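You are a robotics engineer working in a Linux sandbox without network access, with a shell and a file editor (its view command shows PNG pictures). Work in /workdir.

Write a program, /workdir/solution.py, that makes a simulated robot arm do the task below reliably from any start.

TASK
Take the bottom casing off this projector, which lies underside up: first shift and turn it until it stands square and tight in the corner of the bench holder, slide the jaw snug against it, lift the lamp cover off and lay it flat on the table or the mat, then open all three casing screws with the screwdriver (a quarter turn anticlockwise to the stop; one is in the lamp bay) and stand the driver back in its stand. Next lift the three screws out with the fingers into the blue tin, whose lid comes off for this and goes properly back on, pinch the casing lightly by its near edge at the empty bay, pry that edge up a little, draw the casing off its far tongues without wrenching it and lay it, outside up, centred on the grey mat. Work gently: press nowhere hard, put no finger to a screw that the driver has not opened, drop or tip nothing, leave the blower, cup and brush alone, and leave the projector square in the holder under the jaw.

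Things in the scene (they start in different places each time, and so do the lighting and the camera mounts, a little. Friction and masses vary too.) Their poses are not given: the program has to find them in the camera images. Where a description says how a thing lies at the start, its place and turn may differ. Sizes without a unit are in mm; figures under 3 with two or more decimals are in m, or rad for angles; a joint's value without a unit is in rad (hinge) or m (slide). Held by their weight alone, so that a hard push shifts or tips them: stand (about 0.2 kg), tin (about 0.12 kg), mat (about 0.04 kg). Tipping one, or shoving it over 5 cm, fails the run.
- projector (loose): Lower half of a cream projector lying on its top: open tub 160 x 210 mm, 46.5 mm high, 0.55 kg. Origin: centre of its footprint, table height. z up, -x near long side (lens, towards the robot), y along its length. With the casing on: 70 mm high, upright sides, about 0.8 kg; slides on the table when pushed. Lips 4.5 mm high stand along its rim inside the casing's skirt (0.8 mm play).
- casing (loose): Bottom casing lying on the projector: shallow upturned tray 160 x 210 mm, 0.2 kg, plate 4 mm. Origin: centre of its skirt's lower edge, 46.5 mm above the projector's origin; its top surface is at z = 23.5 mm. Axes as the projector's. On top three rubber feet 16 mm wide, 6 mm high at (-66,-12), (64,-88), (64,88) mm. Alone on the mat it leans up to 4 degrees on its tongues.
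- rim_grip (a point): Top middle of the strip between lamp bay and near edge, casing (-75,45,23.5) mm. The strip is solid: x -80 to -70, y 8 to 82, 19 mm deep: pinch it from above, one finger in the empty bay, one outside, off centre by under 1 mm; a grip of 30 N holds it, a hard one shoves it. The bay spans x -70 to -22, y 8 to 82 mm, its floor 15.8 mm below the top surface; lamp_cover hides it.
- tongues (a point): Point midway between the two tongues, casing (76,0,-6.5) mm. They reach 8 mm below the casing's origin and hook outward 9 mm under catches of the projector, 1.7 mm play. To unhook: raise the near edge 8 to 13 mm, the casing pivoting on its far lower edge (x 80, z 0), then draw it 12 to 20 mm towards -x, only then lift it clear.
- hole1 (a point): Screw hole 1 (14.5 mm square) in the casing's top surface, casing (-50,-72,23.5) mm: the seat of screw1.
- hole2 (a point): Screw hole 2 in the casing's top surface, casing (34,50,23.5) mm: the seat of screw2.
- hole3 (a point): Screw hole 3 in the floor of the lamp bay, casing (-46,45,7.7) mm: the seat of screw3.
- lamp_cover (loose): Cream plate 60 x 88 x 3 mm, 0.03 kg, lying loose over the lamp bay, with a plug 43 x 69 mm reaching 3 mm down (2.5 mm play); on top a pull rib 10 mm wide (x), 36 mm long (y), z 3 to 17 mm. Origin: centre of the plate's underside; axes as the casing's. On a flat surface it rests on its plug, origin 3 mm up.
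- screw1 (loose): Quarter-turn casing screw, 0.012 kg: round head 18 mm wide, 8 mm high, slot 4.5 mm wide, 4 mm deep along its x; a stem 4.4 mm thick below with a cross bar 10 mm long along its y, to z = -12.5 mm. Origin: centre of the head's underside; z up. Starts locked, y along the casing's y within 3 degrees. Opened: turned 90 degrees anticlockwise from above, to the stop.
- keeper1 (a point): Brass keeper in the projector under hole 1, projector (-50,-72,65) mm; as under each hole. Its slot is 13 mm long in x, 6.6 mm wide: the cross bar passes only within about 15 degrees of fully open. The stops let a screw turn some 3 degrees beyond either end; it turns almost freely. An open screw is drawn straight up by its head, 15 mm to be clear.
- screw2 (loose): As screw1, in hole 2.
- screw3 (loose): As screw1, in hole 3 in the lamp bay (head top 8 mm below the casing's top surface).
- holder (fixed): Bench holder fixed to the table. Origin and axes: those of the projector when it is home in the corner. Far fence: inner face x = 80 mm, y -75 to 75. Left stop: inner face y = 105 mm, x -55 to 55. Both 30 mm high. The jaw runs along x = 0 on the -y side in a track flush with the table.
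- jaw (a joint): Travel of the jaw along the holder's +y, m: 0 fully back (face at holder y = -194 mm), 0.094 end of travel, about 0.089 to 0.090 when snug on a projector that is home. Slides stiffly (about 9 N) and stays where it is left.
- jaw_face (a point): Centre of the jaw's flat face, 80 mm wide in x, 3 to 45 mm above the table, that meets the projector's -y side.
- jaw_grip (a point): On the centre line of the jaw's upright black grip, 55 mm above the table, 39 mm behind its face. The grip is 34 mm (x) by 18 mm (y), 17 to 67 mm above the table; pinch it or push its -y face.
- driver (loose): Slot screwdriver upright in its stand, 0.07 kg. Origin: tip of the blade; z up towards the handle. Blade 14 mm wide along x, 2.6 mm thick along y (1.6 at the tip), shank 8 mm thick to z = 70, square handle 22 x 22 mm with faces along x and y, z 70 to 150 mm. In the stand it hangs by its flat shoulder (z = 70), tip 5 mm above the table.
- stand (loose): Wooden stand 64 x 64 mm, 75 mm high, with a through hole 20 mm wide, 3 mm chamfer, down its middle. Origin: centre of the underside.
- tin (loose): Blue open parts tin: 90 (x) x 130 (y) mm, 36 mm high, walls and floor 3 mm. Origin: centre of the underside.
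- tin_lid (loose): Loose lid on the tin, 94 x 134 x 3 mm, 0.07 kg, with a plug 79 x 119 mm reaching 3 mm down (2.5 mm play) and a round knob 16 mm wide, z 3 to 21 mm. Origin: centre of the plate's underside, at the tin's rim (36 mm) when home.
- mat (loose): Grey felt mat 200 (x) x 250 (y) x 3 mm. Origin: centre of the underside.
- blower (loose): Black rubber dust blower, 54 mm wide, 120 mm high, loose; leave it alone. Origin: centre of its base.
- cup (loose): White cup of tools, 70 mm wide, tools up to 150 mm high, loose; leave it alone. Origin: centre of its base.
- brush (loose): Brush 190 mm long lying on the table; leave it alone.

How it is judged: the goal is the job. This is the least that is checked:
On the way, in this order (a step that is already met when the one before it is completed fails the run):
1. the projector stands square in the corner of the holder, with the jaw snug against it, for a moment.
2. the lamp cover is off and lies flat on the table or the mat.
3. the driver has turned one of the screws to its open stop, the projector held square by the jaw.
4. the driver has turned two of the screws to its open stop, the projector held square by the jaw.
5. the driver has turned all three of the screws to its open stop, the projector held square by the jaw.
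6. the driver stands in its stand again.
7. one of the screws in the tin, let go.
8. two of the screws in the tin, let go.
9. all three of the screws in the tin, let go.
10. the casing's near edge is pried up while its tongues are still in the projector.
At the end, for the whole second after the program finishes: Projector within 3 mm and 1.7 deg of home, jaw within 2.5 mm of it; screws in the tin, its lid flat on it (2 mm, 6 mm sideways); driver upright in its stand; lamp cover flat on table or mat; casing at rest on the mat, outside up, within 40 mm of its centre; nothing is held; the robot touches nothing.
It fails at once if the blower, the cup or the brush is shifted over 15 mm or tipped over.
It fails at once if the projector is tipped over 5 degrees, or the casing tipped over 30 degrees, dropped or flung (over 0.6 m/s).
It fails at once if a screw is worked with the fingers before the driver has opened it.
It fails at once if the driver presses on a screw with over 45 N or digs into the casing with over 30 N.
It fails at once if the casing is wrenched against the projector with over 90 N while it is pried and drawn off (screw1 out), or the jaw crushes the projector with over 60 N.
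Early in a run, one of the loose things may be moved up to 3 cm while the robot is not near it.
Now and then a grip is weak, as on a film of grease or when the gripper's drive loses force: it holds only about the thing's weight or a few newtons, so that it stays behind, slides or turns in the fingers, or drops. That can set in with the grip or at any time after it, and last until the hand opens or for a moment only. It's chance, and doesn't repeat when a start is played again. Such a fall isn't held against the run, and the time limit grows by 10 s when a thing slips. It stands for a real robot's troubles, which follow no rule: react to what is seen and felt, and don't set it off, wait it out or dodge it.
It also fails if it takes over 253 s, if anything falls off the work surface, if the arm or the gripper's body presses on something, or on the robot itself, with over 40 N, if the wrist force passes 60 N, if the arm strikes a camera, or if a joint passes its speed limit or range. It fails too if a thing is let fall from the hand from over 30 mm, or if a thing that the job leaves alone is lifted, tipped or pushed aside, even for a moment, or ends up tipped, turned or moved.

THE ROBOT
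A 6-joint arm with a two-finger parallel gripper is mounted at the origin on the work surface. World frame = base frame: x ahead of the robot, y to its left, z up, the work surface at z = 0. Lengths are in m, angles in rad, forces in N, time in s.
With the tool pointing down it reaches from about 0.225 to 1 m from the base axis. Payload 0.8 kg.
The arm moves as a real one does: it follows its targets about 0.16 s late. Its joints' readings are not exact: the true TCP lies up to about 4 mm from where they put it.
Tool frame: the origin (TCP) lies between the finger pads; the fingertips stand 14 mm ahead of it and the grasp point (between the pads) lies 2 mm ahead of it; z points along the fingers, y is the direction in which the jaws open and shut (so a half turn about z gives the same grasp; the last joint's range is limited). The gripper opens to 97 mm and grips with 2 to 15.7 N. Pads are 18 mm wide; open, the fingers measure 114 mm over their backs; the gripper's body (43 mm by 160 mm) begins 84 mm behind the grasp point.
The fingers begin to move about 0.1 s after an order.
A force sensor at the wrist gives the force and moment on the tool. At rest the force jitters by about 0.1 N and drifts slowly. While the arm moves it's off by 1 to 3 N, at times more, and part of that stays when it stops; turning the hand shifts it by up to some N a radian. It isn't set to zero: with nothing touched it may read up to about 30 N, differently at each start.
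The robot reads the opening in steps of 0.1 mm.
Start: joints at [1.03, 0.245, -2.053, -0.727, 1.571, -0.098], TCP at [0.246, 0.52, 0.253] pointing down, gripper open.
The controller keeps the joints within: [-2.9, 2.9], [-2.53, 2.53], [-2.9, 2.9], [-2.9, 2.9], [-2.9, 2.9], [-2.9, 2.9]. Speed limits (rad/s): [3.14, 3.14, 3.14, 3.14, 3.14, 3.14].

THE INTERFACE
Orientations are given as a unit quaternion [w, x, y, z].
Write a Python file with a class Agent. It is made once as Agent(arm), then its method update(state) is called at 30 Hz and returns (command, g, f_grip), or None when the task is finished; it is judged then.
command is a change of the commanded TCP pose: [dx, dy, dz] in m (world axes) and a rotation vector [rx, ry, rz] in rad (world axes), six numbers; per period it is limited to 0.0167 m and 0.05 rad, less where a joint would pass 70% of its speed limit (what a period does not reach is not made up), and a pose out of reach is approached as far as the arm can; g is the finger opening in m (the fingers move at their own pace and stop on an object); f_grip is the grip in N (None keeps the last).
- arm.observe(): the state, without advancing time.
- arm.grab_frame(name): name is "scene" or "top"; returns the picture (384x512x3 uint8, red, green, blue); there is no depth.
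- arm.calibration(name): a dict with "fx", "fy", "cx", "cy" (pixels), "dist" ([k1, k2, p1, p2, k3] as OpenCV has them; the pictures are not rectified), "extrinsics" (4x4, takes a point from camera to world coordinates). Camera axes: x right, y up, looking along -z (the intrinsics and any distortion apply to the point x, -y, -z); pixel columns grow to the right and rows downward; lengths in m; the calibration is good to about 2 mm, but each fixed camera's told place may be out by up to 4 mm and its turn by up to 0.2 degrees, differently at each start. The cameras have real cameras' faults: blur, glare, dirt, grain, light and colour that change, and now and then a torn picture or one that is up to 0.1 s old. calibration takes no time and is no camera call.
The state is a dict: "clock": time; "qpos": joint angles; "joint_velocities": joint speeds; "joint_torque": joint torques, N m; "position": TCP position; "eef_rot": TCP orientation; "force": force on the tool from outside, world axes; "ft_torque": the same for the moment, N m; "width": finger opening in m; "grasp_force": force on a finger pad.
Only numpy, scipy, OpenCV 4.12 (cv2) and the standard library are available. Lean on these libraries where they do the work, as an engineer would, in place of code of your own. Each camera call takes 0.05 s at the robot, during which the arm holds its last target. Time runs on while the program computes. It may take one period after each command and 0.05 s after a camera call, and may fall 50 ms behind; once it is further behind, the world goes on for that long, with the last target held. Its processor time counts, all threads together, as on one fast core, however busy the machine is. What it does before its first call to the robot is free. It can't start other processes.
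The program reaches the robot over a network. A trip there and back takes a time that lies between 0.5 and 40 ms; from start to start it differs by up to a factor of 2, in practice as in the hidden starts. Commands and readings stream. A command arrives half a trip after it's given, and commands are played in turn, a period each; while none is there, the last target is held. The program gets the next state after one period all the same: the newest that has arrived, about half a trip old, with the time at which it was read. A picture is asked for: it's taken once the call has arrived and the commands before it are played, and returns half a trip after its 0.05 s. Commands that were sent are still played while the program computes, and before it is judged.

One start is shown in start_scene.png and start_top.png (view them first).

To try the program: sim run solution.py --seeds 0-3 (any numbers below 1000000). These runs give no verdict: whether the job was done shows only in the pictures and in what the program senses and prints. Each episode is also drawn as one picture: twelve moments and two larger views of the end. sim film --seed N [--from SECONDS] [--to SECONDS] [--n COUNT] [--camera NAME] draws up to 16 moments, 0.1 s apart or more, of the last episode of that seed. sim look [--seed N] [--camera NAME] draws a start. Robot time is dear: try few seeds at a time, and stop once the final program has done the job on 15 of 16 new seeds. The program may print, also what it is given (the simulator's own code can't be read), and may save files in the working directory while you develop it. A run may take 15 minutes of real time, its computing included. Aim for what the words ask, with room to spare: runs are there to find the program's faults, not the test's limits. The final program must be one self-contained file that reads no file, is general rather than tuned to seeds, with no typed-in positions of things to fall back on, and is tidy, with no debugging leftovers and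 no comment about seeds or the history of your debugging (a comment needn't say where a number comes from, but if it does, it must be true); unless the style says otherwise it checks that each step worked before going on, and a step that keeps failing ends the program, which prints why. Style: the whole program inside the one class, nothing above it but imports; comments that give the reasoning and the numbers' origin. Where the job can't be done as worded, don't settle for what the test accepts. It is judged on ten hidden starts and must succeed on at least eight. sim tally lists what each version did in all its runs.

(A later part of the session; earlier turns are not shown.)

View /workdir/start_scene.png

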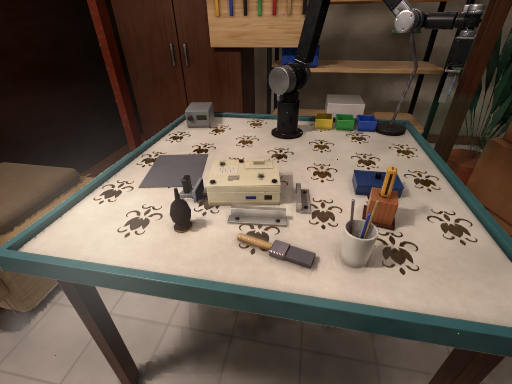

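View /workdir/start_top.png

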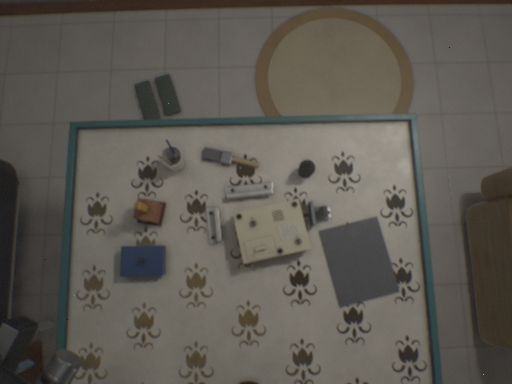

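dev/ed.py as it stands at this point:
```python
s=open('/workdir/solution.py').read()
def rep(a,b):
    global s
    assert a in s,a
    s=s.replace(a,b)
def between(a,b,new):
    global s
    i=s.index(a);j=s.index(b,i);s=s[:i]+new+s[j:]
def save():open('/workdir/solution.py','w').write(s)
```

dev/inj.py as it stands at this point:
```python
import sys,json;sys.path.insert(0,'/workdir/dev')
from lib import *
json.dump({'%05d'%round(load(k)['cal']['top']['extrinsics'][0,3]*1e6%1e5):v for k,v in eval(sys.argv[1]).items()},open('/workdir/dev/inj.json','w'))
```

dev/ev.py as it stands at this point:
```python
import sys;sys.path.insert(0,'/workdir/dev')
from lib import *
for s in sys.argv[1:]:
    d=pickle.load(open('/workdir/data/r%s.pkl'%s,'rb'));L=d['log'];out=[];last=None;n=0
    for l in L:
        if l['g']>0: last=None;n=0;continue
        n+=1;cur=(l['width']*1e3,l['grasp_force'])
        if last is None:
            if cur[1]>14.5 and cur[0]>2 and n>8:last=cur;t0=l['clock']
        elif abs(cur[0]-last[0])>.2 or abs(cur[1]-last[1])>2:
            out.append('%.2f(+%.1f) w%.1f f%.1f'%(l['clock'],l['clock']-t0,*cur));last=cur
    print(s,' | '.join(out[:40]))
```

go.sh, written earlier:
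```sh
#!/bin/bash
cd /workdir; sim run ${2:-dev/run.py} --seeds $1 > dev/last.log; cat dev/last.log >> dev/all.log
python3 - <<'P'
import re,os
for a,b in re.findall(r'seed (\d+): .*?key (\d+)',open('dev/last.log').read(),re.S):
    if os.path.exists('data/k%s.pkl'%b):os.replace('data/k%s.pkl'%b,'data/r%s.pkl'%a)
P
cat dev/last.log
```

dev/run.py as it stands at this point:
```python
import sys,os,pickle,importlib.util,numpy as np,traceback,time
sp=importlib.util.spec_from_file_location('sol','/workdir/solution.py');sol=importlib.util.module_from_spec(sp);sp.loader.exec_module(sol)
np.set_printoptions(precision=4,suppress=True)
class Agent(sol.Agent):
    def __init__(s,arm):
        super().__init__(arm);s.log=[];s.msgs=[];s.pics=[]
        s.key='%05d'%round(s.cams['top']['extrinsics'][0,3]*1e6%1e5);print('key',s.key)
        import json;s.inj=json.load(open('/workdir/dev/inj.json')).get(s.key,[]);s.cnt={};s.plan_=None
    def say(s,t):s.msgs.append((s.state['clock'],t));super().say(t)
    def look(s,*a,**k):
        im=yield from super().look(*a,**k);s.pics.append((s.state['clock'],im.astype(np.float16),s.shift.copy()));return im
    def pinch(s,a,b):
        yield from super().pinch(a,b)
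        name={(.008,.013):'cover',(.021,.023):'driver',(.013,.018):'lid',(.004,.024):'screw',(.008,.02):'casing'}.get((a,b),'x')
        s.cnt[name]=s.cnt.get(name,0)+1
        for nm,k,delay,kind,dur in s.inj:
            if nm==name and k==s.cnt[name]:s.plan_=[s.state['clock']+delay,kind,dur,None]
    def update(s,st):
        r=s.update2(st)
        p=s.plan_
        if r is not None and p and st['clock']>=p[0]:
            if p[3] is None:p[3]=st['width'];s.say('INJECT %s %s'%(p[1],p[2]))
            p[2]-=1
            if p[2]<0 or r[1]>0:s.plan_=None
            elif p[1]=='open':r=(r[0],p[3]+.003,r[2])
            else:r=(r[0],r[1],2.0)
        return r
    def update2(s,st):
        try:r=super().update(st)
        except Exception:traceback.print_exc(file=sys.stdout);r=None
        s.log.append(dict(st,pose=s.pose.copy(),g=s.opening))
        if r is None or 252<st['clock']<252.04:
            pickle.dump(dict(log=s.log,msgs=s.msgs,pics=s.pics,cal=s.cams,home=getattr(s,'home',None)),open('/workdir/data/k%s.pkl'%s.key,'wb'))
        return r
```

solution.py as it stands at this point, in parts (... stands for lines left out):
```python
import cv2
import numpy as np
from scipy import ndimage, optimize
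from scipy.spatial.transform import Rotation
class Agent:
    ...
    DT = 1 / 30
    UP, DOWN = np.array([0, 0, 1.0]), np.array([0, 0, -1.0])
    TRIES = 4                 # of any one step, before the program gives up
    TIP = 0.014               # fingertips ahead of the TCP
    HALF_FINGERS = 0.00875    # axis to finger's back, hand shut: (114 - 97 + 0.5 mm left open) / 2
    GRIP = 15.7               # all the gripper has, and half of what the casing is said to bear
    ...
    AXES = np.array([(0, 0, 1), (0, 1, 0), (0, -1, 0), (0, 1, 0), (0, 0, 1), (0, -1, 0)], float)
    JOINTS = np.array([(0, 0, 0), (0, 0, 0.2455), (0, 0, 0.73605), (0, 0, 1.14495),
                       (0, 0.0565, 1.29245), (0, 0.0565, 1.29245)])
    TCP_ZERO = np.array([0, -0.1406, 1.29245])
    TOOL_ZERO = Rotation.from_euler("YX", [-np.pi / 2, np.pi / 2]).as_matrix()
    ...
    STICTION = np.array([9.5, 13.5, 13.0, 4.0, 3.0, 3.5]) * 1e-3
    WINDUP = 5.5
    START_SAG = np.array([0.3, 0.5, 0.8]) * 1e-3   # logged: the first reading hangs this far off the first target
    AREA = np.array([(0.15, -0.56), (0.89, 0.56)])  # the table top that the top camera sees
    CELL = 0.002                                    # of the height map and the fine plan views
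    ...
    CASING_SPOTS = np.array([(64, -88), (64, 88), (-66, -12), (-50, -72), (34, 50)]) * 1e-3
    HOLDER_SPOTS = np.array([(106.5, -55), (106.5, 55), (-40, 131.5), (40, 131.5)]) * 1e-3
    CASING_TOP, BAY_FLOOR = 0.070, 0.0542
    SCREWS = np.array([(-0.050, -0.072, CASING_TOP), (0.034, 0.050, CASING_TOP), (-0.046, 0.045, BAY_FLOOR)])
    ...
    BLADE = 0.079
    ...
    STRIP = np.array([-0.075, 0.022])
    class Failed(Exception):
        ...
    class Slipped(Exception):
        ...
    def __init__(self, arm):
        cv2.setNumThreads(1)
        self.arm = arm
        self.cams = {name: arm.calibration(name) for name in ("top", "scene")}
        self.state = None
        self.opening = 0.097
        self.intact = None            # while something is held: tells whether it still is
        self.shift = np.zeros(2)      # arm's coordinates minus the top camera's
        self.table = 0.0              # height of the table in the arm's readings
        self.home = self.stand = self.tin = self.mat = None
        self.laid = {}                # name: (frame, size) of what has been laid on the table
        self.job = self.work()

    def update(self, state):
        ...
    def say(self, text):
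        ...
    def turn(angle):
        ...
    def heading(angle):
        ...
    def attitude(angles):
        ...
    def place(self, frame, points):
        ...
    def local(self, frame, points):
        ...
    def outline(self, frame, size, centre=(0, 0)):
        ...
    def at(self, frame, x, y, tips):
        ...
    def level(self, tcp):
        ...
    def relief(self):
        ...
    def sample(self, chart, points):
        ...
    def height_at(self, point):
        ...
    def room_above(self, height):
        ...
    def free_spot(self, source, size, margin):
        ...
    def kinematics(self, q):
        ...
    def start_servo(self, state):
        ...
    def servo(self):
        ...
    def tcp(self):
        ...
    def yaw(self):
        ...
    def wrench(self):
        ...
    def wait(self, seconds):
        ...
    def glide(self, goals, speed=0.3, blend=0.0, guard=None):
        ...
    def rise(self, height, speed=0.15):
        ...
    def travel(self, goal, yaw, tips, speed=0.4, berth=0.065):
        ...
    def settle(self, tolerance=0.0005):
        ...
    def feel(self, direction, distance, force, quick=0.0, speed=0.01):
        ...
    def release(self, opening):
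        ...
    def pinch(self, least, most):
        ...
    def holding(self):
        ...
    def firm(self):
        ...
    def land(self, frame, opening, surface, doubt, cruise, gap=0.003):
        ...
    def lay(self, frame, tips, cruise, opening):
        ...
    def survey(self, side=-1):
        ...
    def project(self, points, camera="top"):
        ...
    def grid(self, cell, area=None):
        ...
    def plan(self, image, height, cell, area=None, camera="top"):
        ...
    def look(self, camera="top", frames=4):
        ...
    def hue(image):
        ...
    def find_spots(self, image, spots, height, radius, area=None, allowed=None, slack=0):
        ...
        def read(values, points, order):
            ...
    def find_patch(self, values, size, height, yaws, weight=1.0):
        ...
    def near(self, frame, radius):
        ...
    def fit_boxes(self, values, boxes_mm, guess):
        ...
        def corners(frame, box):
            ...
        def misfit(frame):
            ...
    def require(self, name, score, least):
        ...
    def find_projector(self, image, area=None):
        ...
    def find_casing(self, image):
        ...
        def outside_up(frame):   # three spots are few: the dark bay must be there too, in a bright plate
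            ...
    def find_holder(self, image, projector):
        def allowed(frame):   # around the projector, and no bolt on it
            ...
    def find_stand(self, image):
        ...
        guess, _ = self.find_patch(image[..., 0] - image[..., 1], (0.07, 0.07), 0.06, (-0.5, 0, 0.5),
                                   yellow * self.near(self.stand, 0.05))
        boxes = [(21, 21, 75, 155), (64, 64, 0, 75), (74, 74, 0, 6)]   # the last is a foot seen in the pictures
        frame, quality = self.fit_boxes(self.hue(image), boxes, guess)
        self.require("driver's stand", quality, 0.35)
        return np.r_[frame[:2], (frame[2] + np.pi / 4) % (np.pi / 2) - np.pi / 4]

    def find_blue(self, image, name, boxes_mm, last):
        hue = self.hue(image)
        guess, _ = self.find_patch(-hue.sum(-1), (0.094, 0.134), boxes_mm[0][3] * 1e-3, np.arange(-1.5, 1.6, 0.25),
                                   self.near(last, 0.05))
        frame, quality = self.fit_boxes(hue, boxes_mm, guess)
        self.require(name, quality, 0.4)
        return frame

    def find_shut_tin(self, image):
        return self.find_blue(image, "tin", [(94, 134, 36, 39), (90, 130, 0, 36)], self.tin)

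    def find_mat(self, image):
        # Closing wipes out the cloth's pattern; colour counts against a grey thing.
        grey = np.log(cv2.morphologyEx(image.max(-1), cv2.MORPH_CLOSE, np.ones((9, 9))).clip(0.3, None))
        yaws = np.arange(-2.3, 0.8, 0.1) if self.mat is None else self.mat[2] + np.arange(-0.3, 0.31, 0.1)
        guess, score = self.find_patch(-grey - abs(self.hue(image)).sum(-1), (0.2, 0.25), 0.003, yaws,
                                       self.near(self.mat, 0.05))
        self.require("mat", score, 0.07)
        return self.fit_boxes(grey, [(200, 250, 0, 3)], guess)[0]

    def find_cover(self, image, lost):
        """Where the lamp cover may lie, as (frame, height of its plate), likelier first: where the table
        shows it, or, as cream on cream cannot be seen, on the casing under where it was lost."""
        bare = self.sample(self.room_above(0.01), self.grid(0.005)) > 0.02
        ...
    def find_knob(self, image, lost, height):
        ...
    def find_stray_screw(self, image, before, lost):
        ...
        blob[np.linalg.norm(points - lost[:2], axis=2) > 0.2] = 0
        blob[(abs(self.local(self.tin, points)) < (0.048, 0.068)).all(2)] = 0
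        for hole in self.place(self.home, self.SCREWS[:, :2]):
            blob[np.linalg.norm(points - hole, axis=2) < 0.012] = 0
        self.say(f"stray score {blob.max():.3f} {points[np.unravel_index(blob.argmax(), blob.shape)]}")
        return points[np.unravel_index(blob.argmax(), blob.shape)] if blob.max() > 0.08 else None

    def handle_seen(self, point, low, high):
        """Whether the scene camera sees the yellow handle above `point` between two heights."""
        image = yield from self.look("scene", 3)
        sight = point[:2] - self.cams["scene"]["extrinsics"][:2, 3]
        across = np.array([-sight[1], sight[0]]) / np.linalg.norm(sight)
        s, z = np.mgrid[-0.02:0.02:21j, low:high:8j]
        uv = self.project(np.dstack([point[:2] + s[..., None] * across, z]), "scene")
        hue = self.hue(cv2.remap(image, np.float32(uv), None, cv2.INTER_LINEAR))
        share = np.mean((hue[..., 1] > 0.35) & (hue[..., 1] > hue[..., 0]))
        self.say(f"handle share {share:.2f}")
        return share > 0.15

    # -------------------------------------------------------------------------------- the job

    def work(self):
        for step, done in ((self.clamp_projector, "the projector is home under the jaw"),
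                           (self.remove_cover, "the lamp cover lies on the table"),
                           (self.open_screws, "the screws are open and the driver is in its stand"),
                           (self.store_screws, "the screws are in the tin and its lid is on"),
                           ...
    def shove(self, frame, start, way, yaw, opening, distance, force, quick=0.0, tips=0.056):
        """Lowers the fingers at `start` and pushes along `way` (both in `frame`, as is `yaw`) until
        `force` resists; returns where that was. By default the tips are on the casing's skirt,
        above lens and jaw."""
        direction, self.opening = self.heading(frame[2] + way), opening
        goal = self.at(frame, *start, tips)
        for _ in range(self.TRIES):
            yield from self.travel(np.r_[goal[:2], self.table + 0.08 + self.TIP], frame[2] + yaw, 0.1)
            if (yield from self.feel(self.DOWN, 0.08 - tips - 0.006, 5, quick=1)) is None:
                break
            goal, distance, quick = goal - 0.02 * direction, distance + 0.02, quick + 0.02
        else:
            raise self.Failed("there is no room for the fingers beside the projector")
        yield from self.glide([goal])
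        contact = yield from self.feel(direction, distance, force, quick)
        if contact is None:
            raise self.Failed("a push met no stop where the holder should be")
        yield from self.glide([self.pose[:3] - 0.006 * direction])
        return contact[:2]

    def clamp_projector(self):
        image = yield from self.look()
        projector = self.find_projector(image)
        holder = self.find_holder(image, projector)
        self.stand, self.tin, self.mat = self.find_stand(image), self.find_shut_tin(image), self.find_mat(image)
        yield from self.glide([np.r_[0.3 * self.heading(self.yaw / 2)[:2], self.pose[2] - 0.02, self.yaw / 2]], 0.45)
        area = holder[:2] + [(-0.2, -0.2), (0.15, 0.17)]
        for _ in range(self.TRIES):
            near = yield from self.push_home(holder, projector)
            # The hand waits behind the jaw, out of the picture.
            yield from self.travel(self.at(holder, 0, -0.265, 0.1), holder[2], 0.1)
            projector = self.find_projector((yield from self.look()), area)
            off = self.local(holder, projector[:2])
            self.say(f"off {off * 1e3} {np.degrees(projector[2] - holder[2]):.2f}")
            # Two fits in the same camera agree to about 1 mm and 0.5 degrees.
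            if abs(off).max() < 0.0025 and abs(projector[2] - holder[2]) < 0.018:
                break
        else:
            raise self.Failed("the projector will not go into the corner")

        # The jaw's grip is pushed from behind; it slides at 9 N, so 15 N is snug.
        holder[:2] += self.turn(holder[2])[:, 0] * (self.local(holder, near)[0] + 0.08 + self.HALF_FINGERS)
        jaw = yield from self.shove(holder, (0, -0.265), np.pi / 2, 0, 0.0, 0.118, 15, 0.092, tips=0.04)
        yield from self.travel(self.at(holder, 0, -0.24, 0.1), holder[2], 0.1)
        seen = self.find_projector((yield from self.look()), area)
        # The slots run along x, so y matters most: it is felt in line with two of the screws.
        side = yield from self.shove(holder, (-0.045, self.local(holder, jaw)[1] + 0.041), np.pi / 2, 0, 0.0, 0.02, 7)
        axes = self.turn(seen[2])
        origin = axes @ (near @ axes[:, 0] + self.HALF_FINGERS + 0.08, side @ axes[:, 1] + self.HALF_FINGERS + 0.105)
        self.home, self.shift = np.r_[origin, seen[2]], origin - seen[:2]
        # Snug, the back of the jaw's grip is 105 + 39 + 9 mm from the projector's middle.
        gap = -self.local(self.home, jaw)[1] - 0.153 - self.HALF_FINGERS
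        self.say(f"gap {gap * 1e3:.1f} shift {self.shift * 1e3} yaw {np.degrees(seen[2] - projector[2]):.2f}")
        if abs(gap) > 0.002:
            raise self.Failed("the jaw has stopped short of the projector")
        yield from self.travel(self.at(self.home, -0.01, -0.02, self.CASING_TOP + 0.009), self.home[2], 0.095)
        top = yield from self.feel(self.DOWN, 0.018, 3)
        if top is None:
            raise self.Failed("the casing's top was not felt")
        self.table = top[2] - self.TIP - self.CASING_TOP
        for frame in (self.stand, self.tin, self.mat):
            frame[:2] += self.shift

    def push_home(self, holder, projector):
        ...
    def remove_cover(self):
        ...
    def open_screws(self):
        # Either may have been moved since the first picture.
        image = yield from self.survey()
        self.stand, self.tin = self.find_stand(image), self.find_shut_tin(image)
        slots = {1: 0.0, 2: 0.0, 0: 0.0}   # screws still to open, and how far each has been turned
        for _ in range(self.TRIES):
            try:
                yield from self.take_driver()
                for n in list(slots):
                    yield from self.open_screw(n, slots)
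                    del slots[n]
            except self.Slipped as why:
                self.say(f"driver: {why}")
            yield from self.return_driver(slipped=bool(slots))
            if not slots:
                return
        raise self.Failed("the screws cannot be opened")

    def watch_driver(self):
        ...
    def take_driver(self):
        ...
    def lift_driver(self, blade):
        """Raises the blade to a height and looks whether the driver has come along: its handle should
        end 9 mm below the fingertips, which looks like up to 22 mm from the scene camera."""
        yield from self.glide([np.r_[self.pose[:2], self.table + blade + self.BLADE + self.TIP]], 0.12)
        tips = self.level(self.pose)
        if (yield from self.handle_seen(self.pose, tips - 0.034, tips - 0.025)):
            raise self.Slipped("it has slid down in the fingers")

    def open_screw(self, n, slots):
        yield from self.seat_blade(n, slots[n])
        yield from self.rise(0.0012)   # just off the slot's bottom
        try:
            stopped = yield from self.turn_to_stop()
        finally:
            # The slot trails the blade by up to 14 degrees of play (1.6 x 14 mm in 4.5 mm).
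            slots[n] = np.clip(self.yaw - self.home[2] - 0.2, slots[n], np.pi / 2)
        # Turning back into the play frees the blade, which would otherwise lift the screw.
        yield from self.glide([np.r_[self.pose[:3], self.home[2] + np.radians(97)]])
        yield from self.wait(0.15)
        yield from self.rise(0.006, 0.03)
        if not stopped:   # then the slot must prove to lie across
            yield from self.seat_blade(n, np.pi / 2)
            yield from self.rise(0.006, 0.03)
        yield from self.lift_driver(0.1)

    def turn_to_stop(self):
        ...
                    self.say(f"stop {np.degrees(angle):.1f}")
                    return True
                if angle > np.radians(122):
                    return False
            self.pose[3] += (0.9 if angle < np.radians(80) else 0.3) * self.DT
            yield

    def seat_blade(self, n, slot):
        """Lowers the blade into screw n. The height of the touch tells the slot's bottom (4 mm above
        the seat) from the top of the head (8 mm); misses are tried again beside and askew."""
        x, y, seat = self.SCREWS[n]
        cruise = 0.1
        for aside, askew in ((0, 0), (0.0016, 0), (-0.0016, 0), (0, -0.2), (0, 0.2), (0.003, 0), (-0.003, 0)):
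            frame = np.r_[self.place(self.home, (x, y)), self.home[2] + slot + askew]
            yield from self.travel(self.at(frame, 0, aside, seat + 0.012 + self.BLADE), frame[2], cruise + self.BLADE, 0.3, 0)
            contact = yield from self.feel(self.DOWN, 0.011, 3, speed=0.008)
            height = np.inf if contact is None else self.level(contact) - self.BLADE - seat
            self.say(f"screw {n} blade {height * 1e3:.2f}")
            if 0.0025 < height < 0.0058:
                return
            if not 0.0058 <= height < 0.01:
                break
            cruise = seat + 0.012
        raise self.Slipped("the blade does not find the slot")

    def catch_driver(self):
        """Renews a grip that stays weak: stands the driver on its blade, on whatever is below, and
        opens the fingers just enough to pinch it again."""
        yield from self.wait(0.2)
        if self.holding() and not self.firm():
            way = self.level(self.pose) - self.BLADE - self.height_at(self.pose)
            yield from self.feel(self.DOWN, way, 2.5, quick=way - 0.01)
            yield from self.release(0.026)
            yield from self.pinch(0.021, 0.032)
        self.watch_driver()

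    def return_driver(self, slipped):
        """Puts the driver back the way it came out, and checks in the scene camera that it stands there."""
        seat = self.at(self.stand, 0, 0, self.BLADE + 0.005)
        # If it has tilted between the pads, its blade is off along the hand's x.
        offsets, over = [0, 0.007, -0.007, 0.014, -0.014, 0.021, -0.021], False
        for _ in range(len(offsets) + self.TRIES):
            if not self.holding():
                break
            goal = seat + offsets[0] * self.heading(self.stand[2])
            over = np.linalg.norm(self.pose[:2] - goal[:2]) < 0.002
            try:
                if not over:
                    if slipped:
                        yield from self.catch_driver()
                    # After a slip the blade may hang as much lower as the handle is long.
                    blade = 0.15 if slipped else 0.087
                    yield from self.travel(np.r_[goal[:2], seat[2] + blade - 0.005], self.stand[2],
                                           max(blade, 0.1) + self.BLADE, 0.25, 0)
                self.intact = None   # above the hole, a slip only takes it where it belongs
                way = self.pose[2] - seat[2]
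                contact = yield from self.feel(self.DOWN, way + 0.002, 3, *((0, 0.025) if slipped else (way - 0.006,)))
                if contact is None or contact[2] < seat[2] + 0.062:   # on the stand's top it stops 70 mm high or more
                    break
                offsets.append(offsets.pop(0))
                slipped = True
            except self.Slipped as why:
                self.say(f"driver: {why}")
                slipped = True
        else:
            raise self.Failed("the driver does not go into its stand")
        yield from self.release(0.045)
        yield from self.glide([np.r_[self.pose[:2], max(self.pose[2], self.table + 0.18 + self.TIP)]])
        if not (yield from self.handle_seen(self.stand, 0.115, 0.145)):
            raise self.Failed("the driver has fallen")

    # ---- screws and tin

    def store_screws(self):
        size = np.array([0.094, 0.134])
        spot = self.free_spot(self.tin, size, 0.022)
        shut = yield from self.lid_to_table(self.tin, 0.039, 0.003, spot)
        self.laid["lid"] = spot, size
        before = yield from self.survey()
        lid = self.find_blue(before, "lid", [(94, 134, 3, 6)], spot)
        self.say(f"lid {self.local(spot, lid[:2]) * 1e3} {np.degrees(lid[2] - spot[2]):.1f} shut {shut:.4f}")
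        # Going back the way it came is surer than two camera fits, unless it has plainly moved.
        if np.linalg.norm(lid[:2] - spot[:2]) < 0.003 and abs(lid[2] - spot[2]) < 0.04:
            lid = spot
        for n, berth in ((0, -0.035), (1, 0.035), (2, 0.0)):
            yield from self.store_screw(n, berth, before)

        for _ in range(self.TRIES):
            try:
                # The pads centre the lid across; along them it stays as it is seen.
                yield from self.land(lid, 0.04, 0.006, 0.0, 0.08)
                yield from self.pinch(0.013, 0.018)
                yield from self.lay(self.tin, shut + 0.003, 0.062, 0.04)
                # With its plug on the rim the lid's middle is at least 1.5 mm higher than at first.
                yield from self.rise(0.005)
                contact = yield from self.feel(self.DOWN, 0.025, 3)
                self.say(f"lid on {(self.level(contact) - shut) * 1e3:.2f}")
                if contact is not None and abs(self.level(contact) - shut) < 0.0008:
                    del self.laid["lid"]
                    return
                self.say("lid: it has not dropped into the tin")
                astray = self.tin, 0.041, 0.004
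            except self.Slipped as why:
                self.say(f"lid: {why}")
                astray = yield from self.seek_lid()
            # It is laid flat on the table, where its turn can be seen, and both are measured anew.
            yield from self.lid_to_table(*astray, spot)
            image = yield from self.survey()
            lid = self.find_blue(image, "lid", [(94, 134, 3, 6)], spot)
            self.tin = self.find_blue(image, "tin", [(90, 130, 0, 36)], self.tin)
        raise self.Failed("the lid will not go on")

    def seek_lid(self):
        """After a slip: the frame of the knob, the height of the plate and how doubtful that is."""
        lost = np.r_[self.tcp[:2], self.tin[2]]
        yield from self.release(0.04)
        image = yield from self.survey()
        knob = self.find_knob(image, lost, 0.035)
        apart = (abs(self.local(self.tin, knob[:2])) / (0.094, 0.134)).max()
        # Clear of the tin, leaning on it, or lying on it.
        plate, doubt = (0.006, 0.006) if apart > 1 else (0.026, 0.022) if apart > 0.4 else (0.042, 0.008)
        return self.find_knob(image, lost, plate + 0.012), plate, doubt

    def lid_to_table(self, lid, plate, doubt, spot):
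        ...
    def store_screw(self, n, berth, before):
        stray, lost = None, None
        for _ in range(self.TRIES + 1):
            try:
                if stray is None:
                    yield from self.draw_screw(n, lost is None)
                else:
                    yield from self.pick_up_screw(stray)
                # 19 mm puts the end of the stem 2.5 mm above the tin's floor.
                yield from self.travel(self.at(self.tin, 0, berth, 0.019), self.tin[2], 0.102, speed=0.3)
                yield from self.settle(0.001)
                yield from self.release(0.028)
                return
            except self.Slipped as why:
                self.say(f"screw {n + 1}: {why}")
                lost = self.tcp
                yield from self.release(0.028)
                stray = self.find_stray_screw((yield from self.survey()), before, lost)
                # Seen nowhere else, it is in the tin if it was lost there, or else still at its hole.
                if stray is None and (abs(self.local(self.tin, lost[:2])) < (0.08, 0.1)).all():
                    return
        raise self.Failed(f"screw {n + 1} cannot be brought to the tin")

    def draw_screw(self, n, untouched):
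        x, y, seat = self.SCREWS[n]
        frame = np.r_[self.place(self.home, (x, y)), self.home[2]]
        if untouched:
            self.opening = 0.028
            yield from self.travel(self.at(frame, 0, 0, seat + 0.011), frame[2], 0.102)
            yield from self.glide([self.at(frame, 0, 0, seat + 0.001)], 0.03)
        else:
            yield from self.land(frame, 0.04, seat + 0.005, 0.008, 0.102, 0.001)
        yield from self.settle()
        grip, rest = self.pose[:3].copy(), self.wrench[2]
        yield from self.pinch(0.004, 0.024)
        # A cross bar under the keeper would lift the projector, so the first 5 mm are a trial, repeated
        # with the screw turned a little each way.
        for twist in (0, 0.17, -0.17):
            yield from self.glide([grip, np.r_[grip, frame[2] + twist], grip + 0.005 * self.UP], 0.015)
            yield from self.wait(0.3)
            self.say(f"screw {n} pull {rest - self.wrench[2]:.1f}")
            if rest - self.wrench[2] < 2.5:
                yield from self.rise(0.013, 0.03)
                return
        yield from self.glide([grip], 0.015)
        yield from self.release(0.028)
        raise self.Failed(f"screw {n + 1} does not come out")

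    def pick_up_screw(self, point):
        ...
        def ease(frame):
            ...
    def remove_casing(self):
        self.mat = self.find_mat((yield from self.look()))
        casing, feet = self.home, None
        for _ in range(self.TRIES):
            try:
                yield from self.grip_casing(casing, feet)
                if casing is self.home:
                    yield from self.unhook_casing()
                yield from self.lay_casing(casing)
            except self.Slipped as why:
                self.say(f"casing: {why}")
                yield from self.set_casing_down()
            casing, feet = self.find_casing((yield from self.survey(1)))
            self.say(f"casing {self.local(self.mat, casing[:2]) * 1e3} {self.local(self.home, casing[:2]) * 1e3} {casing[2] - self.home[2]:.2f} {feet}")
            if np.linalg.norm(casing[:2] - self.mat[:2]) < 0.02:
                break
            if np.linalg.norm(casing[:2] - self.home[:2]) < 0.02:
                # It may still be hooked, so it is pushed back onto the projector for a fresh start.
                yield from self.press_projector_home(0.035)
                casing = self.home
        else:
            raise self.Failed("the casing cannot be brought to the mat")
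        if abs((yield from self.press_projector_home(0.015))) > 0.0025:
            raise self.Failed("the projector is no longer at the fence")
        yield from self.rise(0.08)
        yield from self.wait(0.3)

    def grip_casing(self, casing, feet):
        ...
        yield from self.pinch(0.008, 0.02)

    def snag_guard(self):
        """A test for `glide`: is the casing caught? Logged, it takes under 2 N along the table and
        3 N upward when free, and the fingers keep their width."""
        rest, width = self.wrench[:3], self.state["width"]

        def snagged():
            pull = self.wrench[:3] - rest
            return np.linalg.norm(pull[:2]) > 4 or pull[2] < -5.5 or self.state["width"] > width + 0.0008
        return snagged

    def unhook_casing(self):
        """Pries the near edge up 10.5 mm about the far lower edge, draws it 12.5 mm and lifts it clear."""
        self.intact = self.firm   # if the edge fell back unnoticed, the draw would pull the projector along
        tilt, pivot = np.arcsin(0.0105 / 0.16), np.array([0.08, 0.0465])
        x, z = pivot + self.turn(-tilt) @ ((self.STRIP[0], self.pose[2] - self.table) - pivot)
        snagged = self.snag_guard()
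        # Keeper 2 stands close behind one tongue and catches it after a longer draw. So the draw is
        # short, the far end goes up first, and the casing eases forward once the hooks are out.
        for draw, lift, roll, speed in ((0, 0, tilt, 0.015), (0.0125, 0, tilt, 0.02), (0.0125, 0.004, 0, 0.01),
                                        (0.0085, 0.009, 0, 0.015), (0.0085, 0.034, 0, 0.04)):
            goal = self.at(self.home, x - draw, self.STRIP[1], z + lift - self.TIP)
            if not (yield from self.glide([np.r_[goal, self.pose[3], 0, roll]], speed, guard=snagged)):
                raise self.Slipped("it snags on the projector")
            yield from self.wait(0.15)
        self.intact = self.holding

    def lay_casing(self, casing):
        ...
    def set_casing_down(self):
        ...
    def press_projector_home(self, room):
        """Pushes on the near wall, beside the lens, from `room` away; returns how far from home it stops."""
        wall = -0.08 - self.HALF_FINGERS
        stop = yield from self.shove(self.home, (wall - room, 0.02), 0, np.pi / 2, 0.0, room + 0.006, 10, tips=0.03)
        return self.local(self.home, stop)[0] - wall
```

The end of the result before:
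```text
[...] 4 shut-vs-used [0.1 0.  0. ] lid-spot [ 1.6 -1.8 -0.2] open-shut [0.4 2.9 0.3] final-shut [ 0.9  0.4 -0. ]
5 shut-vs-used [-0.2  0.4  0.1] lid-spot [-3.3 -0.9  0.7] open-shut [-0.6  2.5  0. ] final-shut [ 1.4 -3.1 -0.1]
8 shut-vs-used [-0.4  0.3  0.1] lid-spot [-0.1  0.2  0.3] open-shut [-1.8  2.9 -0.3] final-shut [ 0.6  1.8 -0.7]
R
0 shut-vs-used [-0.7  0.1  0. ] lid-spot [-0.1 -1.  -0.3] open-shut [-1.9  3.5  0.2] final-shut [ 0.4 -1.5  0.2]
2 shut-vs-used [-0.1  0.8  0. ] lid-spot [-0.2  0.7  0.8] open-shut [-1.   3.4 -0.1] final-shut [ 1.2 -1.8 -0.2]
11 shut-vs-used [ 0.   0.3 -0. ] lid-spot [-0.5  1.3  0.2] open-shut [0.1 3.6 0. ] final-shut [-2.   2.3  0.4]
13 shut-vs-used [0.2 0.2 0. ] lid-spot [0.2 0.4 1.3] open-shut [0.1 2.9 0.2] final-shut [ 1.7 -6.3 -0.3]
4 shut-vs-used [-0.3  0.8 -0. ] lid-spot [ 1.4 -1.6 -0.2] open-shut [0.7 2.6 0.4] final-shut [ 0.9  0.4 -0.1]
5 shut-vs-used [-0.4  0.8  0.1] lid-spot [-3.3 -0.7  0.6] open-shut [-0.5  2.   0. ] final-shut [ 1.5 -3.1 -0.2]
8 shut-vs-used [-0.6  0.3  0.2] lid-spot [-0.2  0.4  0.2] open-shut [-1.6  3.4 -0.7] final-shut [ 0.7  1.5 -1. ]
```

```bash
cd /workdir; python3 - <<'E'
import sys;sys.path.insert(0,'dev')
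from ed import *
rep("TRIES = 4  ","TRIES = 5  ")
rep("for _ in range(self.TRIES + 1):","for _ in range(self.TRIES):")
between("    def find_blue(","    def find_mat",'''    def find_blue(self, image, name, boxes_mm, last):
        """The lid or the shut tin. Blue minus red mixes linearly in a blurred edge, so the edge is not
        pulled towards the darker side as it is in `hue`."""
        guess, _ = self.find_patch(-self.hue(image).sum(-1), (0.094, 0.134), boxes_mm[0][3] * 1e-3,
                                   np.arange(-1.5, 1.6, 0.25), self.near(last, 0.05))
        frame, quality = self.fit_boxes(image[..., 2] - image[..., 0], boxes_mm, guess)
        self.require(name, quality, 0.4)
        return frame

    def find_shut_tin(self, image):
        return self.find_blue(image, "tin", [(94, 134, 36, 39), (90, 130, 0, 36)], self.tin)

    def find_open_tin(self, image):
        """Floor, inner walls and outside are fitted apart, and in `hue`, as the inside is full of shadows."""
        frame, quality = self.fit_boxes(self.hue(image), [(84, 124, 3, 3), (84, 124, 36, 36), (90, 130, 0, 36)], self.tin)
        self.require("open tin", quality, 0.4)
        return frame

''')
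rep("""self.tin = self.find_blue(image, "tin", [(90, 130, 0, 36)], self.tin)""","self.tin = self.find_open_tin(image)")
rep("""        # Going back the way it came""","""        # Seen shut and seen open, the tin was 1 mm off to opposite sides in practice pictures.
        self.tin = (self.tin + self.find_open_tin(before)) / 2
        # Going back the way it came""")
rep("""                yield from self.lay(self.tin, shut + 0.003, 0.062, 0.04)
""","""                yield from self.seat_lid(shut + 0.003)
""")
rep("""    def seek_lid(self):""",'''    def seat_lid(self, tips):
        """Lowers the lid into the tin and lets go. If it bears early, its plug is on the rim, and it
        is tried one play (2.5 mm) to each side."""
        cruise, hover = 0.062, 0.013
        for x, y in ((0, 0), (0, 0.0025), (0, -0.0025), (0.0025, 0), (-0.0025, 0)):
            yield from self.travel(self.at(self.tin, x, y, tips + hover), self.tin[2], cruise, speed=0.2, berth=0)
            contact = yield from self.feel(self.DOWN, hover + 0.002, 3, speed=0.012)
            self.say(f"seat {np.nan if contact is None else (self.level(contact) - tips) * 1e3:.1f}")
            if contact is None or not 0.0008 < self.level(contact) - tips < 0.004:   # home, or it has slid in the grip
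                break
            cruise, hover = 0, 0.006
            yield from self.rise(0.005)
        else:
            yield from self.feel(self.DOWN, 0.008, 3)
        yield from self.release(0.04)

    def seek_lid(self):''')
# handle
between("    def handle_seen","    # -------------------------------------------------------------------------------- the job",'''    def handle_seen(self, point, low, high, backdrop=None):
        """Whether the scene camera sees the yellow handle above `point` between two heights. What is
        yellow in the picture `backdrop` too (the cloth's pattern can be) does not count."""
        sight = point[:2] - self.cams["scene"]["extrinsics"][:2, 3]
        across = np.array([-sight[1], sight[0]]) / np.linalg.norm(sight)
        s, z = np.mgrid[-0.02:0.02:21j, low:high:8j]
        uv = np.float32(self.project(np.dstack([point[:2] + s[..., None] * across, z]), "scene"))

        def yellow(image, least):
            hue = self.hue(cv2.remap(image, uv, None, cv2.INTER_LINEAR))
            return (hue[..., 1] > least) & (hue[..., 1] > hue[..., 0])

        seen = yellow((yield from self.look("scene", 3)), 0.35)
        if backdrop is not None:
            seen &= ~ndimage.binary_dilation(yellow(backdrop, 0.2))
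        self.say(f"handle share {seen.mean():.2f}")
        return seen.mean() > 0.15   # the handle fills 0.3 to 0.5 of this 40 mm wide window

''')
rep("tips - 0.034, tips - 0.025))","tips - 0.034, tips - 0.025, self.backdrop))")
rep("""        self.stand, self.tin = self.find_stand(image), self.find_shut_tin(image)
        slots""","""        self.stand, self.tin = self.find_stand(image), self.find_shut_tin(image)
        self.backdrop = yield from self.look("scene", 3)
        slots""")
rep("        self.laid = {} ","        self.backdrop = None          # the scene camera's view before the driver is taken\n        self.laid = {} ")
rep("""        yield from self.seat_blade(n, slots[n])
        yield from self.rise(0.0012)""","""        slot = yield from self.seat_blade(n, {slots[n], 0.0})
        yield from self.rise(0.0012)""")
rep("- 0.2, slots[n], np.pi / 2)","- 0.2, slot, np.pi / 2)")
rep("yield from self.seat_blade(n, np.pi / 2)","yield from self.seat_blade(n, {np.pi / 2})")
between("    def seat_blade","    def catch_driver",'''    def seat_blade(self, n, slots):
        """Lowers the blade into screw n, whose slot lies at one of the angles `slots`, and returns which.
        The height of the touch tells the slot's bottom (4 mm above the seat) from the top of the
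        head (8 mm); misses are tried again beside and askew."""
        x, y, seat = self.SCREWS[n]
        misses = ((0, 0), (0.0016, 0), (-0.0016, 0), (0, -0.25), (0, 0.25), (0.003, 0), (-0.003, 0))
        cruise = 0.1
        for slot, (aside, askew) in [(slot, miss) for slot in sorted(slots, reverse=True) for miss in misses]:
            frame = np.r_[self.place(self.home, (x, y)), self.home[2] + slot + askew]
            yield from self.travel(self.at(frame, 0, aside, seat + 0.012 + self.BLADE), frame[2], cruise + self.BLADE, 0.3, 0)
            contact = yield from self.feel(self.DOWN, 0.011, 3, speed=0.008)
            height = np.inf if contact is None else self.level(contact) - self.BLADE - seat
            self.say(f"screw {n} blade {height * 1e3:.2f}")
            if 0.0025 < height < 0.0058:
                return slot
            if not 0.0058 <= height < 0.01:   # neither: the driver has moved in the fingers
                break
            cruise = 0
            yield from self.rise(0.005)
        raise self.Slipped("the blade does not find the slot")

''')
between("    def return_driver","    # ---- screws and tin",'''    def return_driver(self, slipped):
        """Puts the driver back the way it came out, and checks in the scene camera that it stands there."""
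        for _ in range(self.TRIES):
            try:
                if self.holding() and np.linalg.norm(self.pose[:2] - self.stand[:2]) > 0.002:
                    if slipped:
                        yield from self.catch_driver()
                    # After a slip the blade may hang as much lower as the handle is long.
                    blade = 0.15 if slipped else 0.085
                    yield from self.travel(self.at(self.stand, 0, 0, blade + self.BLADE), self.stand[2],
                                           max(blade, 0.1) + self.BLADE, 0.25, 0)
                break
            except self.Slipped as why:
                self.say(f"driver: {why}")
                slipped = True
        else:
            raise self.Failed("the driver cannot be brought back to its stand")
        self.intact = None   # above the hole, a slip only takes it where it belongs
        if self.holding():
            yield from self.thread_driver(slipped)
        yield from self.release(0.045)
        yield from self.glide([np.r_[self.pose[:2], max(self.pose[2], self.table + 0.18 + self.TIP)]])
        if not (yield from self.handle_seen(self.stand, 0.115, 0.145)):
            raise self.Failed("the driver has fallen")

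    def thread_driver(self, slipped):
        """Lowers the driver until its shoulder bears. On the stand's top the blade stops 70 mm early;
        the hole is then sought mainly along the hand's x, the way a driver tilts between the pads."""
        seat = self.at(self.stand, 0, 0, self.BLADE + 0.005)
        for x, y in ((0, 0), (5, 0), (-5, 0), (0, 5), (0, -5), (11, 0), (-11, 0), (18, 0), (-18, 0)):
            yield from self.glide([np.r_[self.place(self.stand, (x * 1e-3, y * 1e-3)), self.pose[2]]])
            for _ in range(2):   # a blade that only brushed the chamfer goes on at the second push
                way = self.pose[2] - seat[2]
                contact = yield from self.feel(self.DOWN, way + 0.002, 4, *((0, 0.025) if slipped else (way - 0.006,)))
                if contact is None or contact[2] < seat[2] + 0.062:
                    return
                slipped = True
            yield from self.rise(0.008)
        raise self.Failed("the driver does not go into its stand")

''')
between("        def snagged():","    def unhook_casing",'''        def snagged():   # pressing it towards the fence does no harm, so that gets more room
            pull = self.wrench[:3] - rest
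            return (pull @ self.heading(self.home[2]) > 4 or pull[2] < -5.5 or np.linalg.norm(pull[:2]) > 12
                    or self.state["width"] > width + 0.0008)
        return snagged

''')
rep("""        return self.local(self.home, stop)[0] - wall
""","""        yield from self.rise(0.08)
        return self.local(self.home, stop)[0] - wall
""")
rep("""        yield from self.rise(0.08)
        yield from self.wait(0.3)
""","""        yield from self.wait(0.3)
""")
save()
E
sed -i 's/if r is None or 252<st/if r is None or 252<st/' dev/run.py
python3 dev/inj.py "{9:[('driver',1,5.5,'open',3),('casing',1,1.6,'open',5)],10:[('cover',1,0.9,'open',8),('casing',1,4.6,'open',8)],12:[('driver',1,2.3,'open',3),('casing',1,5.9,'open',8)],14:[('screw',1,2.1,'open',8),('screw',3,2.2,'open',8),('lid',1,0.8,'open',8)]}"; time dev/go.sh 9,10,12,14 | grep -v "share 0.00"; python3 dev/ev.py 9 10 12 14 | tr '|' '\n' | grep -v "f0\.[0-9]" | tr '\n' '|'
```

```text
seed 9: ran (245.1 s, 1.07 s of it while the program computed)
  peaks (forces smoothed over 0.04 s; joint_speed as a share of its limit): {'wrist_N': 58.6, 'joint_speed': 0.64}
  printed:
    key 13736
      22.9 s  off [-1.2258  0.1223] -0.67
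      34.9 s  gap 0.4 shift [-1.6128 -1.9461] yaw -0.04
      37.5 s  the projector is home under the jaw
      44.6 s  the lamp cover lies on the table
      55.9 s  screw 1 blade 4.06
      57.0 s  INJECT open 3
      57.1 s  driver: it has moved in the fingers or left them
      67.0 s  handle share 0.31
      73.5 s  screw 1 blade 4.25
      76.3 s  stop 113.1
      81.4 s  screw 2 blade 4.26
      85.0 s  stop 113.9
      90.2 s  screw 0 blade 4.29
      93.9 s  stop 115.6
     102.1 s  handle share 0.32
     102.1 s  the screws are open and the driver is in its stand
     107.3 s  lid: it has moved in the fingers or left them
     110.5 s  knob score 0.170
     110.5 s  knob score 0.170
     123.1 s  lid [-0.8236 -0.2562] -0.3 shut 0.0390
     126.9 s  screw 0 pull 0.6
     134.2 s  screw 1 pull 0.2
     141.5 s  screw 2 pull 0.2
     150.8 s  seat 0.0
     152.6 s  lid on 0.02
     152.6 s  the screws are in the tin and its lid is on
     158.3 s  INJECT open 5
     158.4 s  casing: it has moved in the fingers or left them
     161.7 s  casing score 0.79
     161.7 s  casing [-292.5876  221.68  ] [-7.0205 -0.6635] -0.00 0.08
     176.5 s  casing: it snags on the projector
     180.3 s  casing score 0.79
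     180.3 s  casing [-291.5742  223.6224] [-4.8765 -1.1139] -0.01 0.08
     195.0 s  casing: it snags on the projector
     198.1 s  casing score 0.81
     198.1 s  casing [-291.5738  223.6887] [-4.8126 -1.0964] -0.01 0.08
     212.8 s  casing: it snags on the projector
     216.6 s  casing score 0.78
     216.6 s  casing [-291.5295  223.7978] [-4.6955 -1.1094] -0.01 0.08
     231.4 s  casing: it snags on the projector
     235.2 s  casing score 0.79
     235.2 s  casing [-291.4917  223.8356] [-4.6489 -1.1356] -0.01 0.08
     243.6 s  giving up: the casing cannot be brought to the mat
seed 10: ran (233.0 s, 1.02 s of it while the program computed)
  peaks (forces smoothed over 0.04 s; joint_speed as a share of its limit): {'wrist_N': 48.87, 'joint_speed': 0.61}
  printed:
    key 41291
      23.6 s  off [-0.7584 -0.7638] -0.76
      35.7 s  gap 0.7 shift [2.9549 0.6502] yaw 0.02
      38.4 s  the projector is home under the jaw
      42.4 s  INJECT open 8
      42.9 s  lamp cover: it has moved in the fingers or left them
      45.5 s  cover score 0.055 [ 0.53    0.085  -0.0817]
      54.6 s  the lamp cover lies on the table
      65.8 s  screw 1 blade 4.01
      69.3 s  stop 112.2
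      74.5 s  screw 2 blade 4.13
      77.9 s  stop 111.1
      83.1 s  screw 0 blade 4.20
      86.8 s  stop 115.6
      94.9 s  handle share 0.18
      94.9 s  the screws are open and the driver is in its stand
     106.0 s  lid [0.606  0.3738] -0.2 shut 0.0390
     109.8 s  screw 0 pull 0.3
     117.1 s  screw 1 pull 0.4
     124.4 s  screw 2 pull 0.1
     133.6 s  seat -0.0
     135.5 s  lid on 0.02
     135.5 s  the screws are in the tin and its lid is on
     143.8 s  INJECT open 8
     143.9 s  casing: it has moved in the fingers or left them
     149.2 s  casing score 0.84
     149.2 s  casing [-355.4137  181.1532] [-6.8802 -0.8907] -0.03 0.08
     164.6 s  casing: it snags on the projector
     168.4 s  casing score 0.85
     168.4 s  casing [-353.9537  183.1756] [-4.5581 -1.8016] -0.05 0.08
     183.4 s  casing: it snags on the projector
     186.5 s  casing score 0.88
     186.5 s  casing [-353.2672  183.461 ] [-4.1109 -2.3956] -0.06 0.08
     201.6 s  casing: it snags on the projector
     204.7 s  casing score 0.87
     204.7 s  casing [-353.077   183.4885] [-4.037  -2.5729] -0.06 0.08
     219.8 s  casing: it snags on the projector
     222.9 s  casing score 0.85
     222.9 s  casing [-352.7     183.6106] [-3.825  -2.9077] -0.06 0.08
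     231.4 s  giving up: the casing cannot be brought to the mat
seed 12: ran (190.32 s, 0.98 s of it while the program computed)
  peaks (forces smoothed over 0.04 s; joint_speed as a share of its limit): {'wrist_N': 25.25, 'joint_speed': 0.63}
  printed:
    key 25278
      24.0 s  off [-0.8095  0.0506] -0.62
      35.9 s  gap 0.6 shift [ 2.5473 -3.0171] yaw -0.01
      38.5 s  the projector is home under the jaw
      45.6 s  the lamp cover lies on the table
      52.6 s  driver: it has moved in the fingers or left them
      54.3 s  handle share 0.35
      54.9 s  INJECT open 3
      60.9 s  screw 1 blade inf
      60.9 s  driver: the blade does not find the slot
      70.7 s  handle share 0.35
      77.0 s  screw 1 blade 4.16
      80.7 s  stop 116.2
      85.9 s  screw 2 blade 4.29
      89.5 s  stop 113.9
      94.7 s  screw 0 blade 4.35
      98.3 s  stop 114.5
     109.1 s  handle share 0.33
     109.1 s  the screws are open and the driver is in its stand
     120.3 s  lid [ 2.1126 -0.3489] -0.3 shut 0.0390
     124.1 s  screw 0 pull 0.4
     131.5 s  screw 1 pull -0.2
     138.9 s  screw 2 pull -0.1
     148.2 s  seat 0.0
     150.0 s  lid on 0.01
     150.0 s  the screws are in the tin and its lid is on
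     159.6 s  INJECT open 8
     160.2 s  casing: it has moved in the fingers or left them
     162.8 s  casing score 0.76
     162.8 s  casing [-305.3831   77.6358] [-123.0847  -59.2865] 0.10 0.058
     180.9 s  casing score 0.80
     180.9 s  casing [-2.8236  1.8236] [-103.1068 -370.5591] -1.27 0.038
     188.8 s  the casing lies on the mat
seed 14: ran (191.02 s, 0.95 s of it while the program computed)
  peaks (forces smoothed over 0.04 s; joint_speed as a share of its limit): {'wrist_N': 25.97, 'joint_speed': 0.66}
  printed:
    key 36084
      23.7 s  off [-0.5434  0.8809] -0.48
      35.5 s  gap 0.4 shift [ 6.1526 -4.1069] yaw 0.02
      38.1 s  the projector is home under the jaw
      45.4 s  the lamp cover lies on the table
      57.0 s  screw 1 blade 4.07
      60.4 s  stop 110.9
      65.5 s  screw 2 blade 4.14
      68.9 s  stop 111.5
      74.1 s  screw 0 blade 4.26
      77.5 s  stop 111.4
      85.9 s  handle share 0.51
      85.9 s  the screws are open and the driver is in its stand
      92.0 s  INJECT open 8
      92.6 s  lid: it has moved in the fingers or left them
      96.5 s  knob score 0.027
      96.5 s  knob score 0.005
     110.3 s  lid [-2.7252  0.1186] -5.0 shut 0.0387
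     114.0 s  screw 0 pull -0.1
     115.3 s  INJECT open 8
     115.8 s  screw 1: it has moved in the fingers or left them
     118.8 s  stray score 0.246 [0.556 0.044]
     131.0 s  screw 1 pull 0.1
     138.0 s  screw 2 pull -0.2
     139.3 s  INJECT open 8
     139.9 s  screw 3: it has moved in the fingers or left them
     143.2 s  stray score 0.296 [0.58  0.238]
     158.5 s  seat 4.1
     160.8 s  lid on 0.02
     160.8 s  the screws are in the tin and its lid is on
     180.8 s  casing score 0.69
     180.8 s  casing [-1.6054  2.9313] [-157.9463 -445.8489] -1.52 0.038
     189.5 s  the casing lies on the mat
seed 9 drawn, picture: /workdir/pics/film_40_9.png
seed 10 drawn, picture: /workdir/pics/film_40_10.png
seed 12 drawn, picture: /workdir/pics/film_40_12.png
seed 14 drawn, picture: /workdir/pics/film_40_14.png
4 run
 57.27(+5.9) w23.1 f15.2 | 65.74(+14.4) w22.7 f15.3 | 106.65(+0.2) w15.6 f8.8 | 106.68(+0.2) w15.8 f4.7 | 107.12(+0.7) w15.5 f3.8 | 107.18(+0.7) w15.1 f3.8 | 107.22(+0.8) w10.0 f1.6 | 158.62(+2.1) w9.7 f9.9 | 158.65(+2.1) w9.2 f15.7 | 175.94(+0.0) w12.2 f17.8 | 176.44(+0.5) w12.2 f20.0 | 176.64(+0.7) w12.3 f23.6 | 176.71(+0.8) w12.3 f26.5 | 194.67(+0.0) w12.0 f17.6 | 212.46(+0.0) w11.8 f17.0 | 212.76(+0.3) w11.6 f16.2 | 212.82(+0.4) w11.3 f15.4 | 230.99(+0.0) w11.6 f16.8 | 231.32(+0.4) w11.2 f16.1 | 231.43(+0.5) w11.0 f15.8 | 231.59(+0.6) w11.0 f19.0| 146.28(+7.2) w0.5 f3.6 | 163.85(+0.0) w10.1 f16.1 | 164.45(+0.6) w10.3 f16.9 | 183.09(+0.0) w10.2 f16.1 | 201.29(+0.0) w10.2 f16.1|12 52.58(+0.2) w21.9 f9.0 | 52.61(+0.2) w21.9 f5.7 | 170.45(+0.0) w11.5 f15.3 | 171.35(+0.9) w11.2 f14.0 | 171.55(+1.1) w11.0 f13.8 | 171.72(+1.3) w10.7 f14.4 | 171.82(+1.4) w10.5 f14.4 | 171.98(+1.6) w10.2 f14.5 | 172.38(+2.0) w10.0 f14.8 | 172.52(+2.1) w9.7 f15.4 | 172.72(+2.3) w10.0 f16.0 | 175.55(+5.1) w9.7 f15.6|14 92.15(+1.1) w15.6 f6.9 | 114.12(+1.1) w16.3 f8.8 | 114.16(+1.1) w16.9 f2.8 | 114.19(+1.2) w17.4 f1.1 | 114.26(+1.2) w14.9 f15.7 | 115.39(+2.4) w15.0 f5.4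 | 124.83(+0.0) w15.2 f22.6 | 125.13(+0.3) w15.1 f20.2 | 139.47(+2.5) w16.4 f5.2 | 150.01(+0.0) w15.4 f25.7 | 150.04(+0.1) w14.7 f23.7 | 150.07(+0.1) w14.7 f20.2 | 150.38(+0.4) w14.9 f18.0 | 156.34(+0.9) w15.6 f6.5 | 156.41(+1.0) w15.2 f15.7|

real	9m18.401s
user	0m0.067s
sys	0m0.053s
```

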